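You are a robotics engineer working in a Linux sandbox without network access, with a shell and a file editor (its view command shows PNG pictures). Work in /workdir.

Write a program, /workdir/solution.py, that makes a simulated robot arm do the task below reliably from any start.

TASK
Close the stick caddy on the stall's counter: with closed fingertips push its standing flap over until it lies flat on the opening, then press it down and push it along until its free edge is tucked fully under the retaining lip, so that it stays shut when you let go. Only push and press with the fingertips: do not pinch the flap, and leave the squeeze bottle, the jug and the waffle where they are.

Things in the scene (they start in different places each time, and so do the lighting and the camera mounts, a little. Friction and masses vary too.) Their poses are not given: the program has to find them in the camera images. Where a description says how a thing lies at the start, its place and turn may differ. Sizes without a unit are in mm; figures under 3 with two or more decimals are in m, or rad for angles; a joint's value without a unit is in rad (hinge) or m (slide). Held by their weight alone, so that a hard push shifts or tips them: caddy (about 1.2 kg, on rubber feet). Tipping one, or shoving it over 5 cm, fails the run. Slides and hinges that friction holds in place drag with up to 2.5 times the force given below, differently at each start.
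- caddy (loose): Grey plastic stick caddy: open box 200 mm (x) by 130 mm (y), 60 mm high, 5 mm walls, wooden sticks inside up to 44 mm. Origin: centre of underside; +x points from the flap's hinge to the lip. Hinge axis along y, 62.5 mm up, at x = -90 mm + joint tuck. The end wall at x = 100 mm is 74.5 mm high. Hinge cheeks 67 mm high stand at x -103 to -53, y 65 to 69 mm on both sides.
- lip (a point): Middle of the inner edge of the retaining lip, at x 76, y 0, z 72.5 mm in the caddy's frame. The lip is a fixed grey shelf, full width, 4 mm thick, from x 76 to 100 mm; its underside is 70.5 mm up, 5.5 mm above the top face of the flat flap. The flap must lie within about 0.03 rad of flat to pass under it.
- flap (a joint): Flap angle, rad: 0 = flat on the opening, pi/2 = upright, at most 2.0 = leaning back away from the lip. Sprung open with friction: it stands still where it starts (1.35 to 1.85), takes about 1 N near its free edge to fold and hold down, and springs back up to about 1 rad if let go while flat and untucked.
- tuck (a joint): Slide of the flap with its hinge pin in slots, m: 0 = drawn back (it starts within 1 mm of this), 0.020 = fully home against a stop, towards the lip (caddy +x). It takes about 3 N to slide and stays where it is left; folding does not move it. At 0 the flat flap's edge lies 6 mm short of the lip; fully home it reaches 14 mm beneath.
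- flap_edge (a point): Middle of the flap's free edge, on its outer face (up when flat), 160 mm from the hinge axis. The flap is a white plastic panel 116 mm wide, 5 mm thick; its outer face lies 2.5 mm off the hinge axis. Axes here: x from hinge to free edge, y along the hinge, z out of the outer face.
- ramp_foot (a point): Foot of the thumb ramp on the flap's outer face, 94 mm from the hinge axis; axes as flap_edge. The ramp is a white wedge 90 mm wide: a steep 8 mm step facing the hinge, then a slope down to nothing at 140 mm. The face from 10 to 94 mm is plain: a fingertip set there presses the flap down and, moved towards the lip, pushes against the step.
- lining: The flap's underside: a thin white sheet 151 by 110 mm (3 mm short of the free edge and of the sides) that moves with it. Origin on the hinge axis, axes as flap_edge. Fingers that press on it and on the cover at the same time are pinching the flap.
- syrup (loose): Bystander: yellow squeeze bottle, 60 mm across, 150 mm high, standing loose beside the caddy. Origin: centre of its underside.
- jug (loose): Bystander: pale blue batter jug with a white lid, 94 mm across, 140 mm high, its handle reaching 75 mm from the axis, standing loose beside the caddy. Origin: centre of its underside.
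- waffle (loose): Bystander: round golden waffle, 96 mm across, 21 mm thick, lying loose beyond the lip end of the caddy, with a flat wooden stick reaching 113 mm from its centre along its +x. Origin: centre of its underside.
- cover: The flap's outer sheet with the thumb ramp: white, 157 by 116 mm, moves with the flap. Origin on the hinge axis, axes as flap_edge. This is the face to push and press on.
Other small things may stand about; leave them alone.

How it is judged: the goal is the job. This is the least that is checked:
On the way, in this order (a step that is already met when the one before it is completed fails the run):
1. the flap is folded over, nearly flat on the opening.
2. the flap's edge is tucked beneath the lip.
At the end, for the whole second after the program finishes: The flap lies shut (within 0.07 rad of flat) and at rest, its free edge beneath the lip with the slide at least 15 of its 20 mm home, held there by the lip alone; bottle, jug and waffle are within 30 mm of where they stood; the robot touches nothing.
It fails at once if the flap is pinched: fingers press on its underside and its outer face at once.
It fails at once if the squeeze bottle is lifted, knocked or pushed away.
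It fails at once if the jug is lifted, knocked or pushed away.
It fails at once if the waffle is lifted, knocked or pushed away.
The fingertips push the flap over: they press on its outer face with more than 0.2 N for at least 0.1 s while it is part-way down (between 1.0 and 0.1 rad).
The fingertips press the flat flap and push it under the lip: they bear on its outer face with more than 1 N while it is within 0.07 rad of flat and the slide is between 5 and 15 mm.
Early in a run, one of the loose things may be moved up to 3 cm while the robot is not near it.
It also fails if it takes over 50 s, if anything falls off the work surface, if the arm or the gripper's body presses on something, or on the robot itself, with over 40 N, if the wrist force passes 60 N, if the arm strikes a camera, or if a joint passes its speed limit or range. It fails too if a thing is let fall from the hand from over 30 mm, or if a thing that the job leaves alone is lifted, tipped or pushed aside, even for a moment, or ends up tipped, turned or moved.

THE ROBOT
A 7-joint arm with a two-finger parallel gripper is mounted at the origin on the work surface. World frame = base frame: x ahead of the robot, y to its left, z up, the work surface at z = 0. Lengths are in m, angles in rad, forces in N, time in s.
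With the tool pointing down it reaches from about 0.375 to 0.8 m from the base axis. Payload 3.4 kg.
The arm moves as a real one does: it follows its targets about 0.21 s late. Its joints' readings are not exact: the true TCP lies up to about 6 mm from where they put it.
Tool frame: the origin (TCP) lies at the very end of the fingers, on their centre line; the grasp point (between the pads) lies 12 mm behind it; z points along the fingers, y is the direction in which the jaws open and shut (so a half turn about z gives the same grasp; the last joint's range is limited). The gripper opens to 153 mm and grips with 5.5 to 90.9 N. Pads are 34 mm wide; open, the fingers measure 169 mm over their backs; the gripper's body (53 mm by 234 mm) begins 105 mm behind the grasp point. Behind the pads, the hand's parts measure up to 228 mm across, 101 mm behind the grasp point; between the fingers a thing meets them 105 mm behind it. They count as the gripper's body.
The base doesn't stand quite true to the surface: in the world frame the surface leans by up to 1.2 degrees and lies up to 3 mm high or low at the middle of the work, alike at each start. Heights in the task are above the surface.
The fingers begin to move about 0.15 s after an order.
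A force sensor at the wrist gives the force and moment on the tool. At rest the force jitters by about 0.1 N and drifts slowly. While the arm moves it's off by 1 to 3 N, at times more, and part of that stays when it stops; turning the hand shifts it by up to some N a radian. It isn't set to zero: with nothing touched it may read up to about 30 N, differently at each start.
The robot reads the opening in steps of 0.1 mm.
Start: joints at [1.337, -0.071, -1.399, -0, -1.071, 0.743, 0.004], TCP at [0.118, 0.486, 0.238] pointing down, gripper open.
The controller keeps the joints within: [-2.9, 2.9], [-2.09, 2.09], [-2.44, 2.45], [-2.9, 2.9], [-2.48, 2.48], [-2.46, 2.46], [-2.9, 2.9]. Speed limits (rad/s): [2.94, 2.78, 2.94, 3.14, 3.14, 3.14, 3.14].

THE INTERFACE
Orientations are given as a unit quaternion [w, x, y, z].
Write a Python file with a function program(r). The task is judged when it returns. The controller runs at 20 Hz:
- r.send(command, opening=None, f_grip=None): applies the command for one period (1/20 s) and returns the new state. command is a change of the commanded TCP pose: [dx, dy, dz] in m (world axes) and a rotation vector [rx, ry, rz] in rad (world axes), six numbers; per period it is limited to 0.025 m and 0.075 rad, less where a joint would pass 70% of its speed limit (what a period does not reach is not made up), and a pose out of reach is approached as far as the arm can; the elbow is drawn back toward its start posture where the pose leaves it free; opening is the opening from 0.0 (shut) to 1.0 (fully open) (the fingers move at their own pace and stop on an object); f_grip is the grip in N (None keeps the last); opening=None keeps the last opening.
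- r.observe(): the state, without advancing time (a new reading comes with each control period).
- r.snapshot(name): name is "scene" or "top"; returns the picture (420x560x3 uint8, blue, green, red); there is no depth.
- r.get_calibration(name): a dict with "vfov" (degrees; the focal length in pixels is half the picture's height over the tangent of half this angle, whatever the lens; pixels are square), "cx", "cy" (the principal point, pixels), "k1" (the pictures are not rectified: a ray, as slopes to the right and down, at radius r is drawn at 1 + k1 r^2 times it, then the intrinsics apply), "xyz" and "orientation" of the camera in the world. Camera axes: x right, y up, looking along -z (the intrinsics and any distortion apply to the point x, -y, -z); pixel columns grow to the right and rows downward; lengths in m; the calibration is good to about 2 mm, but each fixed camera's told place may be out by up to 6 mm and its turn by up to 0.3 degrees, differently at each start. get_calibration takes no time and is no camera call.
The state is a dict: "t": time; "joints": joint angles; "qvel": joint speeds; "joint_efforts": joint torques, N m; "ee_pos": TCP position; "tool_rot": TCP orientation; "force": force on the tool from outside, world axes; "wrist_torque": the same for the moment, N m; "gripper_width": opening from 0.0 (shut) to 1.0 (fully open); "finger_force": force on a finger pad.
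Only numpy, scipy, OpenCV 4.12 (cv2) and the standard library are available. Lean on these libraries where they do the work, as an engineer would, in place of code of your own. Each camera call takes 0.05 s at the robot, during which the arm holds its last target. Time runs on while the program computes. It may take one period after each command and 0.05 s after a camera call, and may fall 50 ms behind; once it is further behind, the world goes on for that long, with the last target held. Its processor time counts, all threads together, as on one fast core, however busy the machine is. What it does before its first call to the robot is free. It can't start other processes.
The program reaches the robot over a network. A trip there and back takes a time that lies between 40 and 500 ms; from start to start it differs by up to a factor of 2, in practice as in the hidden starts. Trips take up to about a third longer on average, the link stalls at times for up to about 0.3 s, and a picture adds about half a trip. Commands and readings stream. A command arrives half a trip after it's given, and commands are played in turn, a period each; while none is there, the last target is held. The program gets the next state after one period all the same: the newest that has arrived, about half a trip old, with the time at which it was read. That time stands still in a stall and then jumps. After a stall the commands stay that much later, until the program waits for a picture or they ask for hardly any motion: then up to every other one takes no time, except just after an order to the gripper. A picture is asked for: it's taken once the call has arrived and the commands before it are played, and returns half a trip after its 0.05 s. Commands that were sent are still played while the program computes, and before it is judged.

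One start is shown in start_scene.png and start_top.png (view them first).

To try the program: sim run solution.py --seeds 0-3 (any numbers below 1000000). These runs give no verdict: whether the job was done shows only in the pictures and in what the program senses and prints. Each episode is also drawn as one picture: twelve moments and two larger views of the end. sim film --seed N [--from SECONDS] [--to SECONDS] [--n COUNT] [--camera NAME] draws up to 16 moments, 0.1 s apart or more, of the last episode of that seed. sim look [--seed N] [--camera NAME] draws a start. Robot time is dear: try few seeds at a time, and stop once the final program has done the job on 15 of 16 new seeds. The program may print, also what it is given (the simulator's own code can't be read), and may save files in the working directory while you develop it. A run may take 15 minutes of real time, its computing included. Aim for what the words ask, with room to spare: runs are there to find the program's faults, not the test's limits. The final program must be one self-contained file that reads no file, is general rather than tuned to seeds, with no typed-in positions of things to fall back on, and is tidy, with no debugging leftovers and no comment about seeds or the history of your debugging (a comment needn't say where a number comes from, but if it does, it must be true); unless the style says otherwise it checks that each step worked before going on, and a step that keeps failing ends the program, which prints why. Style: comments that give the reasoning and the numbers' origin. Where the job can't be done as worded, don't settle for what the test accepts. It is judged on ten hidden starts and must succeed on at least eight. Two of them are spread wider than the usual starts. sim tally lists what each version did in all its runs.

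View /workdir/start_scene.png

View /workdir/start_top.png

```bash
cd /workdir; ls -la; sim --help; sim run --help; sim look --help; sim film --help; nproc; python3 -V
```

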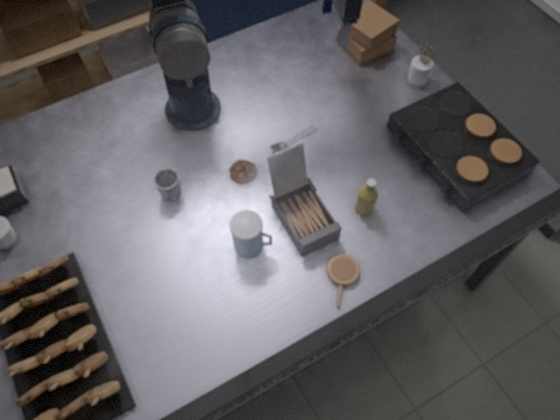

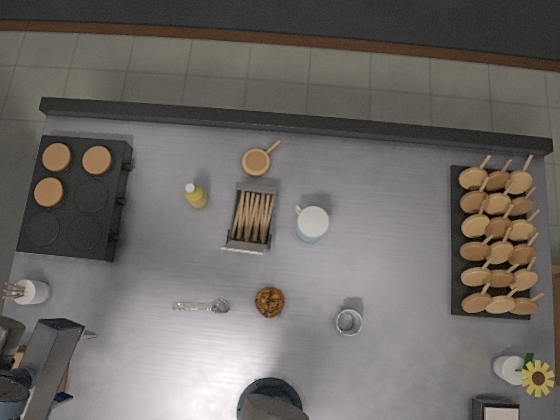

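```text
total 616
drwxr-xr-x  3 agent agent   4096 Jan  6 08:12 .
drwxr-xr-x 23 root  root    4096 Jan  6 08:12 ..
drwxr-xr-x  2 agent agent   4096 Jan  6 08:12 pics
-rw-r--r--  1 agent agent 302805 Jan  1  1970 start_scene.png
-rw-r--r--  1 agent agent 314570 Jan  1  1970 start_top.png
usage: sim [-h] {run,look,film,tally} ...

positional arguments:
  {run,look,film,tally}

options:
  -h, --help            show this help message and exit
usage: sim run [-h] [--seeds SEEDS] [--film] program

positional arguments:
  program

options:
  -h, --help     show this help message and exit
  --seeds SEEDS
  --film
usage: sim look [-h] [--seed SEED] [--camera CAMERA]

options:
  -h, --help       show this help message and exit
  --seed SEED
  --camera CAMERA
usage: sim film [-h] [--seed SEED] [--from START] [--to STOP] [--n N]
                [--camera CAMERA]

options:
  -h, --help       show this help message and exit
  --seed SEED
  --from START
  --to STOP
  --n N
  --camera CAMERA
4
Python 3.13.15
```

```bash
cd /workdir; for s in 0 1 2 3; do sim look --seed $s; done; ls -la pics; sim tally
```

```text
picture: /workdir/pics/look_1.png
picture: /workdir/pics/look_2.png
picture: /workdir/pics/look_3.png
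picture: /workdir/pics/look_4.png
total 1192
drwxr-xr-x 2 agent agent   4096 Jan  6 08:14 .
drwxr-xr-x 3 agent agent   4096 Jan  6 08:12 ..
-rw-r--r-- 1 agent agent 301540 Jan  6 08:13 look_1.png
-rw-r--r-- 1 agent agent 301642 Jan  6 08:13 look_2.png
-rw-r--r-- 1 agent agent 301249 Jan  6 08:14 look_3.png
-rw-r--r-- 1 agent agent 301280 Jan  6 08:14 look_4.png
no runs yet
```

```bash
cd /workdir; for s in 4 5 6 7 8 9 10 11; do sim look --seed $s --camera top; done; python3 -c "
import cv2,numpy as np
im=[cv2.imread(f'pics/look_{i}.png') for i in range(1,13)]
print([i.shape for i in im])
cv2.imwrite('m1.png',np.vstack([np.hstack(im[0:2]),np.hstack(im[2:4])]))
cv2.imwrite('m2.png',np.vstack([np.hstack(im[4+3*k:7+3*k]) for k in range(2)]+[np.hstack(im[10:12]+im[:1])]))
"; python3 -c "import matplotlib, mujoco"
```

View /workdir/m1.png

View /workdir/m2.png

```text
picture: /workdir/pics/look_5.png
picture: /workdir/pics/look_6.png
picture: /workdir/pics/look_7.png
picture: /workdir/pics/look_8.png
picture: /workdir/pics/look_9.png
picture: /workdir/pics/look_10.png
picture: /workdir/pics/look_11.png
picture: /workdir/pics/look_12.png
[(420, 560, 3), (420, 560, 3), (420, 560, 3), (420, 560, 3), (420, 560, 3), (420, 560, 3), (420, 560, 3), (420, 560, 3), (420, 560, 3), (420, 560, 3), (420, 560, 3), (420, 560, 3)]
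Traceback (most recent call last):
  File "<string>", line 1, in <module>
    import matplotlib, mujoco
ModuleNotFoundError: No module named 'matplotlib'
```

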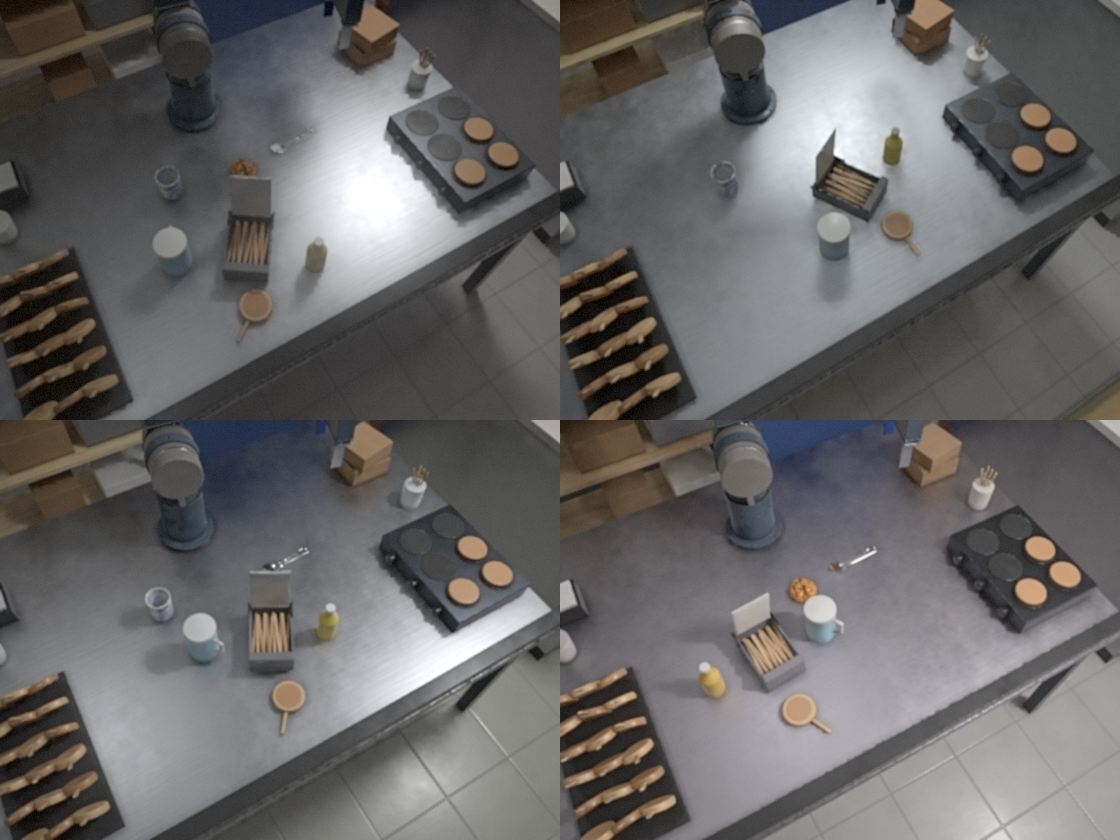

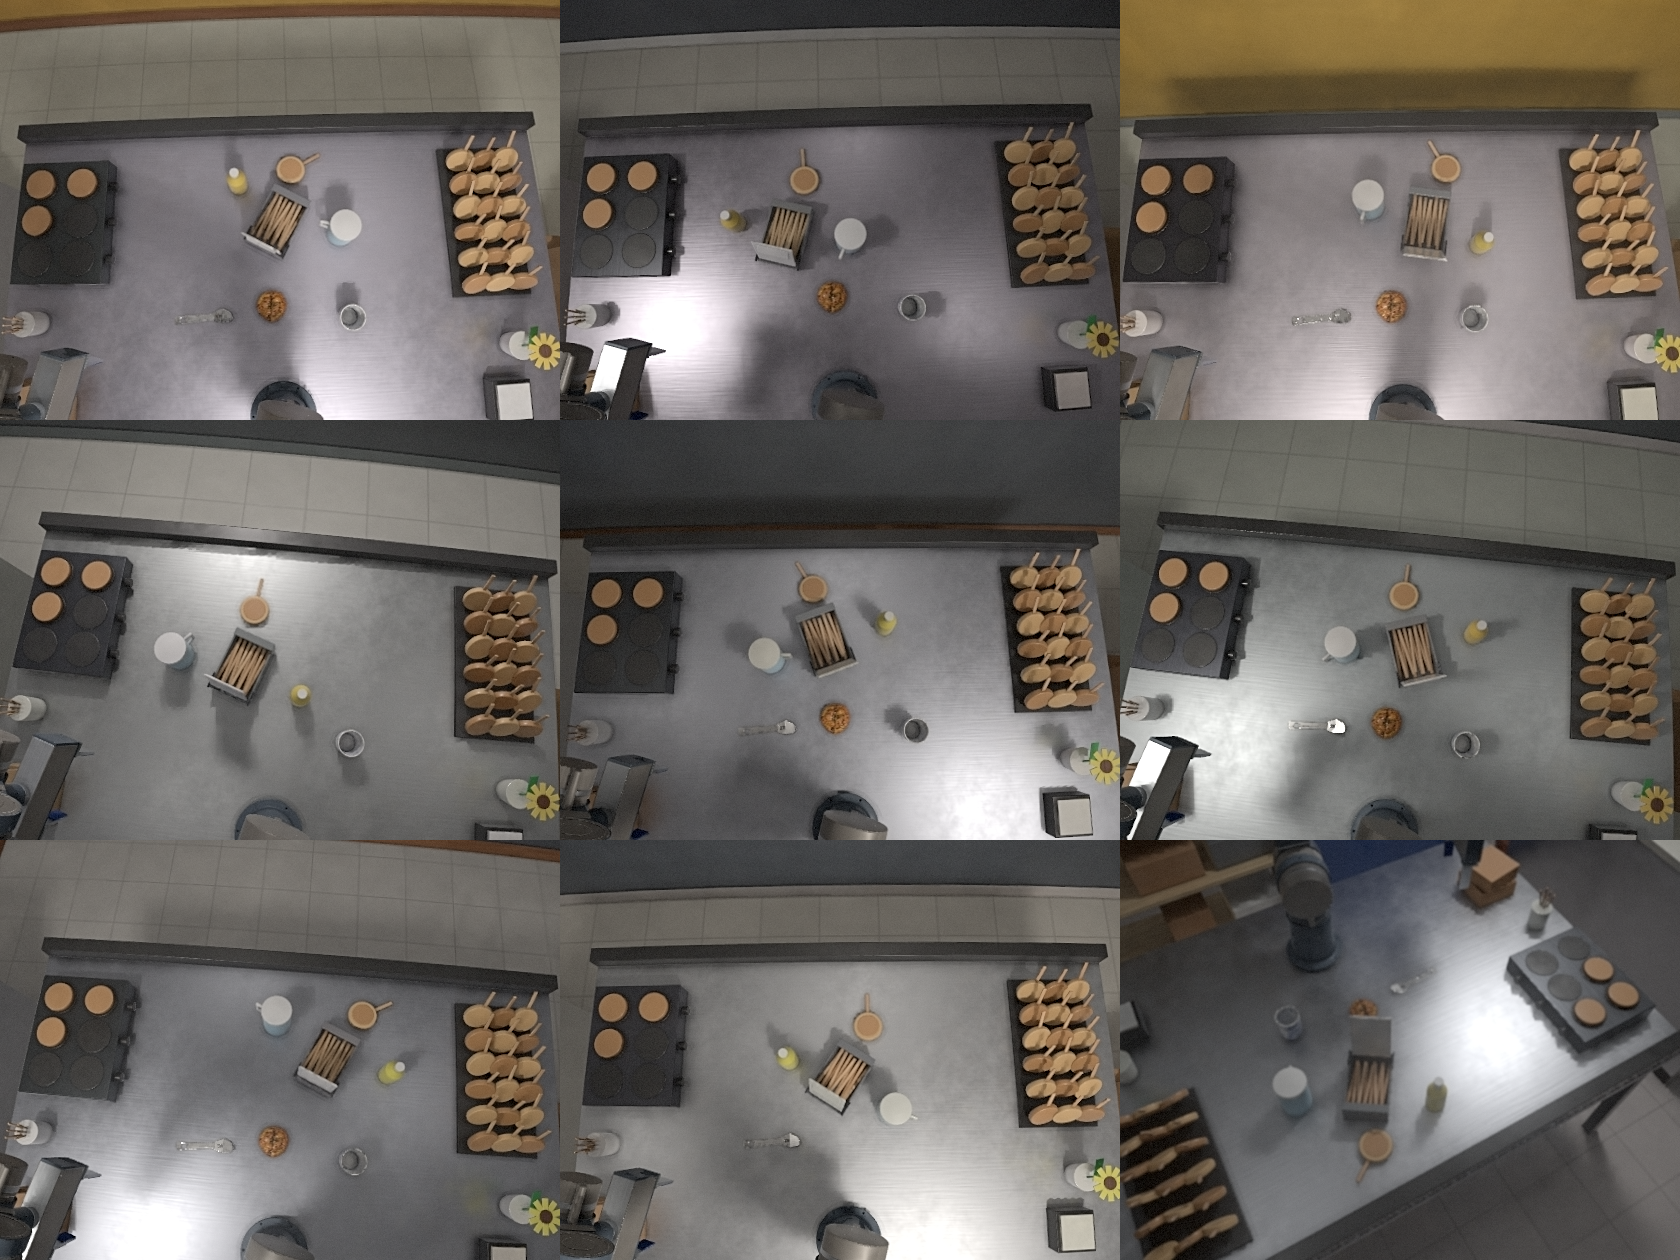

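```bash
cd /workdir; mkdir -p data; cat > cap.py <<'E'
import numpy as np, pickle, os, time
def program(r):
    d={'s':r.observe()}
    for n in ('top','scene'):
        d[n]=r.snapshot(n); d[n+'_cal']=r.get_calibration(n)
    d['s2']=r.send([0]*6)
    k=len(os.listdir('/workdir/data'))
    fn='/workdir/data/c_%d.pkl'%int(abs(d['top_cal']['xyz'][0])*1e7)
    pickle.dump(d,open(fn,'wb'))
    print(fn,d['s'],d['s2']['t'],d['top_cal'],d['scene_cal'])
E
time sim run cap.py --seeds 0-7; ls data pics
```

```text
seed 0: ran (1.62 s)
  peaks (forces smoothed over 0.04 s; joint_speed as a share of its limit): {'wrist_N': 0.07, 'joint_speed': 0.0}
  printed:
    /workdir/data/c_3051893.pkl {'t': 0.0, 'joints': array([ 1.33667560e+00, -7.04831623e-02, -1.39949575e+00,  7.81505158e-05,
           -1.07123860e+00,  7.42736736e-01,  3.73064435e-03]), 'qvel': array([-1.54520726e-03, -5.98318616e-04, -1.03848292e-03, -2.82113637e-04,
            4.75817740e-04,  2.29212236e-03,  6.20182384e-06]), 'joint_efforts': array([ 5.94284078e-01, -3.79419478e+01,  4.12896134e+01, -1.29991824e+00,
            3.20337489e+00,  4.75580588e-02,  1.83829766e-02]), 'ee_pos': array([0.11766461, 0.48551085, 0.23783975]), 'tool_rot': array([-5.70294356e-04, -6.18224405e-01,  7.86001334e-01, -4.03605063e-04]), 'force': array([  6.45659111,  12.52147092, -20.98060147]), 'wrist_torque': array([ 0.52358045, -0.04558854,  0.13261207]), 'finger_force': 0.0, 'gripper_width': 0.9998691955526489} 0.275 {'vfov': 55.64095632540011, 'cx': 278.054340660639, 'cy': 207.9695548244479, 'k1': -0.07440001125186446, 'xyz': array([ 0.30518931, -0.00592869,  1.26809697]), 'orientation': array([ 0.70926249,  0.08821061, -0.08105187, -0.69469145])} {'vfov': 45.59226701552636, 'cx': 273.74908108092046, 'cy': 210.00476511909685, 'k1': -0.030929043834217424, 'xyz': array([ 1.1940564 , -0.37101853,  1.36525348]), 'orientation': array([0.82966061, 0.23355878, 0.12466243, 0.4915006 ])}
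seed 1: ran (1.72 s)
  peaks (forces smoothed over 0.04 s; joint_speed as a share of its limit): {'wrist_N': 0.07, 'joint_speed': 0.0}
  printed:
    /workdir/data/c_3048374.pkl {'t': 0.0, 'joints': array([ 1.33669530e+00, -7.04651126e-02, -1.39952322e+00,  5.85460149e-05,
           -1.07123304e+00,  7.42788832e-01,  3.69171521e-03]), 'qvel': array([-1.33546907e-03, -6.56587217e-05,  1.69795905e-03,  9.58687178e-04,
            6.55858411e-04,  1.20341744e-03,  4.17117158e-04]), 'joint_efforts': array([ 5.96960031e-01, -3.79220362e+01,  4.12991856e+01, -1.27621567e+00,
            3.22111192e+00,  5.52055208e-02,  1.80712140e-02]), 'ee_pos': array([0.11765771, 0.48548321, 0.23781717]), 'tool_rot': array([-6.00456869e-04, -6.18245574e-01,  7.85984641e-01, -4.39644109e-04]), 'force': array([  1.8955703 , -11.85729845,  -5.40797914]), 'wrist_torque': array([ 0.01741213, -0.06189438,  0.13057957]), 'finger_force': 0.0, 'gripper_width': 0.9998691955526489} 0.35 {'vfov': 55.64095632540011, 'cx': 278.054340660639, 'cy': 207.9695548244479, 'k1': -0.07440001125186446, 'xyz': array([0.30483747, 0.014958  , 1.25022007]), 'orientation': array([-0.66165967, -0.08741464,  0.08663363,  0.73963489])} {'vfov': 45.59226701552636, 'cx': 273.74908108092046, 'cy': 210.00476511909685, 'k1': -0.030929043834217424, 'xyz': array([ 1.17820031, -0.35027553,  1.36568021]), 'orientation': array([0.83958922, 0.21800208, 0.11960931, 0.48296857])}
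seed 2: ran (1.67 s)
  peaks (forces smoothed over 0.04 s; joint_speed as a share of its limit): {'wrist_N': 0.07, 'joint_speed': 0.0}
  printed:
    /workdir/data/c_3026393.pkl {'t': 0.0, 'joints': array([ 1.33672181e+00, -7.04644384e-02, -1.39951055e+00,  7.63138767e-05,
           -1.07125446e+00,  7.42804632e-01,  3.70484093e-03]), 'qvel': array([ 7.83173528e-04,  5.06604460e-04,  1.00891070e-03, -1.32775396e-03,
            4.78800301e-04,  4.71577950e-04, -2.62436045e-05]), 'joint_efforts': array([ 5.93924865e-01, -3.79403128e+01,  4.12694261e+01, -1.30013543e+00,
            3.20882989e+00,  4.89094329e-02, -3.15460234e-03]), 'ee_pos': array([0.11763377, 0.48547717, 0.23782128]), 'tool_rot': array([-6.15693374e-04, -6.18252505e-01,  7.85979177e-01, -4.40735275e-04]), 'force': array([ -0.48174218,  -4.5839663 , -17.98375214]), 'wrist_torque': array([-0.05597969, -0.25969512,  0.06679909]), 'finger_force': 0.0, 'gripper_width': 0.9998691955526489} 0.3083 {'vfov': 55.64095632540011, 'cx': 278.054340660639, 'cy': 207.9695548244479, 'k1': -0.07440001125186446, 'xyz': array([ 0.30263939, -0.0137131 ,  1.25109541]), 'orientation': array([ 0.74702055,  0.0952199 , -0.07673145, -0.65345678])} {'vfov': 45.59226701552636, 'cx': 273.74908108092046, 'cy': 210.00476511909685, 'k1': -0.030929043834217424, 'xyz': array([ 1.16666635, -0.34471562,  1.35964711]), 'orientation': array([0.83335133, 0.2296333 , 0.11784861, 0.48877992])}
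seed 3: ran (1.67 s)
  peaks (forces smoothed over 0.04 s; joint_speed as a share of its limit): {'wrist_N': 0.07, 'joint_speed': 0.0}
  printed:
    /workdir/data/c_3310133.pkl {'t': 0.0, 'joints': array([ 1.33670270e+00, -7.04679822e-02, -1.39953022e+00,  7.40756465e-05,
           -1.07120653e+00,  7.42778454e-01,  3.71105141e-03]), 'qvel': array([ 3.44954871e-05,  7.89678073e-04, -1.33678707e-04, -9.93806785e-04,
           -2.16083425e-04, -7.57985194e-04, -2.13285665e-04]), 'joint_efforts': array([ 6.14140362e-01, -3.79318098e+01,  4.12798217e+01, -1.31831979e+00,
            3.20831222e+00,  6.04666443e-02,  2.22268569e-02]), 'ee_pos': array([0.11765007, 0.48549966, 0.23781726]), 'tool_rot': array([-5.92299840e-04, -6.18242359e-01,  7.85987185e-01, -4.23573256e-04]), 'force': array([ 5.88594679, -0.06473324,  0.46946122]), 'wrist_torque': array([-0.00585273, -0.07605928,  0.03982865]), 'finger_force': 0.0, 'gripper_width': 0.9998691955526489} 0.3 {'vfov': 55.64095632540011, 'cx': 278.054340660639, 'cy': 207.9695548244479, 'k1': -0.07440001125186446, 'xyz': array([ 0.33101339, -0.01761607,  1.28442127]), 'orientation': array([ 0.70827408,  0.07600134, -0.0643382 , -0.69887926])} {'vfov': 45.59226701552636, 'cx': 273.74908108092046, 'cy': 210.00476511909685, 'k1': -0.030929043834217424, 'xyz': array([ 1.18366049, -0.34493528,  1.36059853]), 'orientation': array([0.82953304, 0.22493211, 0.12503435, 0.49562777])}
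seed 4: ran (1.61 s)
  peaks (forces smoothed over 0.04 s; joint_speed as a share of its limit): {'wrist_N': 0.07, 'joint_speed': 0.0}
  printed:
    /workdir/data/c_3211462.pkl {'t': 0.0, 'joints': array([ 1.33669994e+00, -7.04642834e-02, -1.39951611e+00,  8.98680527e-05,
           -1.07122893e+00,  7.42777111e-01,  3.66831155e-03]), 'qvel': array([-5.25612511e-04, -6.41232114e-04, -5.09098752e-04,  5.61529229e-05,
            3.34009369e-04, -1.72599195e-04, -2.17004463e-04]), 'joint_efforts': array([ 6.01070500e-01, -3.79564274e+01,  4.12725454e+01, -1.29648387e+00,
            3.19925418e+00,  7.51226922e-02, -7.97819287e-03]), 'ee_pos': array([0.11764274, 0.48549609, 0.23782052]), 'tool_rot': array([-6.01242031e-04, -6.18259556e-01,  7.85973653e-01, -4.20858785e-04]), 'force': array([-14.60222339,  -1.18394298,  -4.43842675]), 'wrist_torque': array([-0.07832217,  0.42041999,  0.17178465]), 'finger_force': 0.0, 'gripper_width': 0.9998691955526489} 0.2667 {'vfov': 55.64095632540011, 'cx': 278.054340660639, 'cy': 207.9695548244479, 'k1': -0.07440001125186446, 'xyz': array([ 0.32114623, -0.01449555,  1.2739266 ]), 'orientation': array([-0.69077056, -0.09006578,  0.07937412,  0.71303853])} {'vfov': 45.59226701552636, 'cx': 273.74908108092046, 'cy': 210.00476511909685, 'k1': -0.030929043834217424, 'xyz': array([ 1.20724963, -0.35422051,  1.35515485]), 'orientation': array([0.81476436, 0.24054437, 0.13472169, 0.51004657])}
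seed 5: ran (1.72 s)
  peaks (forces smoothed over 0.04 s; joint_speed as a share of its limit): {'wrist_N': 0.07, 'joint_speed': 0.0}
  printed:
    /workdir/data/c_3081736.pkl {'t': 0.0, 'joints': array([ 1.33670419e+00, -7.04851671e-02, -1.39952123e+00,  4.40406892e-05,
           -1.07122519e+00,  7.42752364e-01,  3.66234629e-03]), 'qvel': array([-0.00081442, -0.0012757 ,  0.00058552, -0.00030447,  0.00041613,
           -0.00169426, -0.00104859]), 'joint_efforts': array([ 6.09375592e-01, -3.79612636e+01,  4.12907947e+01, -1.32748499e+00,
            3.19566107e+00,  4.39644112e-02,  2.65086128e-02]), 'ee_pos': array([0.11766481, 0.4855017 , 0.23782908]), 'tool_rot': array([-5.70086315e-04, -6.18259256e-01,  7.85973910e-01, -4.24547619e-04]), 'force': array([  2.91187148, -14.74469053,  -2.86620679]), 'wrist_torque': array([-0.94579279, -0.06750852, -0.60343082]), 'finger_force': 0.0, 'gripper_width': 0.9998691955526489} 0.3417 {'vfov': 55.64095632540011, 'cx': 278.054340660639, 'cy': 207.9695548244479, 'k1': -0.07440001125186446, 'xyz': array([ 0.30817367, -0.00635674,  1.28149984]), 'orientation': array([-0.68947361, -0.08448027,  0.07832931,  0.71509003])} {'vfov': 45.59226701552636, 'cx': 273.74908108092046, 'cy': 210.00476511909685, 'k1': -0.030929043834217424, 'xyz': array([ 1.20628098, -0.34979307,  1.36227576]), 'orientation': array([0.82710599, 0.2286893 , 0.12829297, 0.49712956])}
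seed 6: ran (1.67 s)
  peaks (forces smoothed over 0.04 s; joint_speed as a share of its limit): {'wrist_N': 0.07, 'joint_speed': 0.0}
  printed:
    /workdir/data/c_3005183.pkl {'t': 0.0, 'joints': array([ 1.33667383e+00, -7.04884020e-02, -1.39952194e+00,  6.56261955e-05,
           -1.07126101e+00,  7.42801233e-01,  3.69642318e-03]), 'qvel': array([-1.63668101e-05, -7.53514234e-04, -3.08330256e-04,  1.62243534e-04,
            7.58406544e-05, -2.60227825e-04, -8.11753314e-05]), 'joint_efforts': array([ 6.17956531e-01, -3.79230680e+01,  4.12904631e+01, -1.29634629e+00,
            3.18686263e+00,  5.91158705e-02,  4.16930025e-03]), 'ee_pos': array([0.1176611 , 0.48546604, 0.23782681]), 'tool_rot': array([-6.08791018e-04, -6.18235954e-01,  7.85992201e-01, -4.41856798e-04]), 'force': array([-6.58239477, 16.62743437,  1.86018719]), 'wrist_torque': array([ 0.54362601,  0.23428894, -0.17006127]), 'finger_force': 0.0, 'gripper_width': 0.9998691955526489} 0.3083 {'vfov': 55.64095632540011, 'cx': 278.054340660639, 'cy': 207.9695548244479, 'k1': -0.07440001125186446, 'xyz': array([ 3.00518356e-01, -1.06715551e-03,  1.24815095e+00]), 'orientation': array([-0.69518925, -0.09301329,  0.09077892,  0.70697922])} {'vfov': 45.59226701552636, 'cx': 273.74908108092046, 'cy': 210.00476511909685, 'k1': -0.030929043834217424, 'xyz': array([ 1.19602943, -0.34311844,  1.3705746 ]), 'orientation': array([0.8198072 , 0.22943842, 0.12610839, 0.50928464])}
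seed 7: ran (1.66 s)
  peaks (forces smoothed over 0.04 s; joint_speed as a share of its limit): {'wrist_N': 0.07, 'joint_speed': 0.0}
  printed:
    /workdir/data/c_2895679.pkl {'t': 0.0, 'joints': array([ 1.33668105e+00, -7.04636116e-02, -1.39952614e+00,  3.64772164e-05,
           -1.07122877e+00,  7.42758742e-01,  3.69538792e-03]), 'qvel': array([-4.59930633e-05,  1.21592863e-04,  1.32639731e-03, -1.10411326e-03,
            3.12451260e-04,  6.75834622e-04, -7.54111682e-04]), 'joint_efforts': array([ 6.35140773e-01, -3.79541196e+01,  4.12573470e+01, -1.27792017e+00,
            3.19779016e+00,  2.61510243e-02,  1.98464395e-02]), 'ee_pos': array([0.11767788, 0.48549082, 0.2378155 ]), 'tool_rot': array([-5.82076812e-04, -6.18236456e-01,  7.85991828e-01, -4.38739561e-04]), 'force': array([  3.48749373, -11.68435109,   1.30713519]), 'wrist_torque': array([-0.28791809, -0.0858075 , -0.02196156]), 'finger_force': 0.0, 'gripper_width': 0.9998691955526489} 0.3 {'vfov': 55.64095632540011, 'cx': 278.054340660639, 'cy': 207.9695548244479, 'k1': -0.07440001125186446, 'xyz': array([ 0.2895679 , -0.00593425,  1.25820647]), 'orientation': array([ 0.73573303,  0.09716821, -0.08615374, -0.66470503])} {'vfov': 45.59226701552636, 'cx': 273.74908108092046, 'cy': 210.00476511909685, 'k1': -0.030929043834217424, 'xyz': array([ 1.16961795, -0.36427555,  1.34013365]), 'orientation': array([0.84406699, 0.22642638, 0.12393115, 0.47002456])}
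seed 0 drawn, picture: /workdir/pics/film_8_0.png
seed 1 drawn, picture: /workdir/pics/film_8_1.png
seed 2 drawn, picture: /workdir/pics/film_8_2.png
seed 3 drawn, picture: /workdir/pics/film_8_3.png
seed 4 drawn, picture: /workdir/pics/film_8_4.png
seed 5 drawn, picture: /workdir/pics/film_8_5.png
seed 6 drawn, picture: /workdir/pics/film_8_6.png
seed 7 drawn, picture: /workdir/pics/film_8_7.png
8 run
data:
c_2895679.pkl
c_3005183.pkl
c_3026393.pkl
c_3048374.pkl
c_3051893.pkl
c_3081736.pkl
c_3211462.pkl
c_3310133.pkl

pics:
film_8_0.png
film_8_1.png
film_8_2.png
film_8_3.png
film_8_4.png
film_8_5.png
film_8_6.png
film_8_7.png
look_1.png
look_10.png
look_11.png
look_12.png
look_2.png
look_3.png
look_4.png
look_5.png
look_6.png
look_7.png
look_8.png
look_9.png

real	0m7.808s
user	0m0.026s
sys	0m0.000s
```

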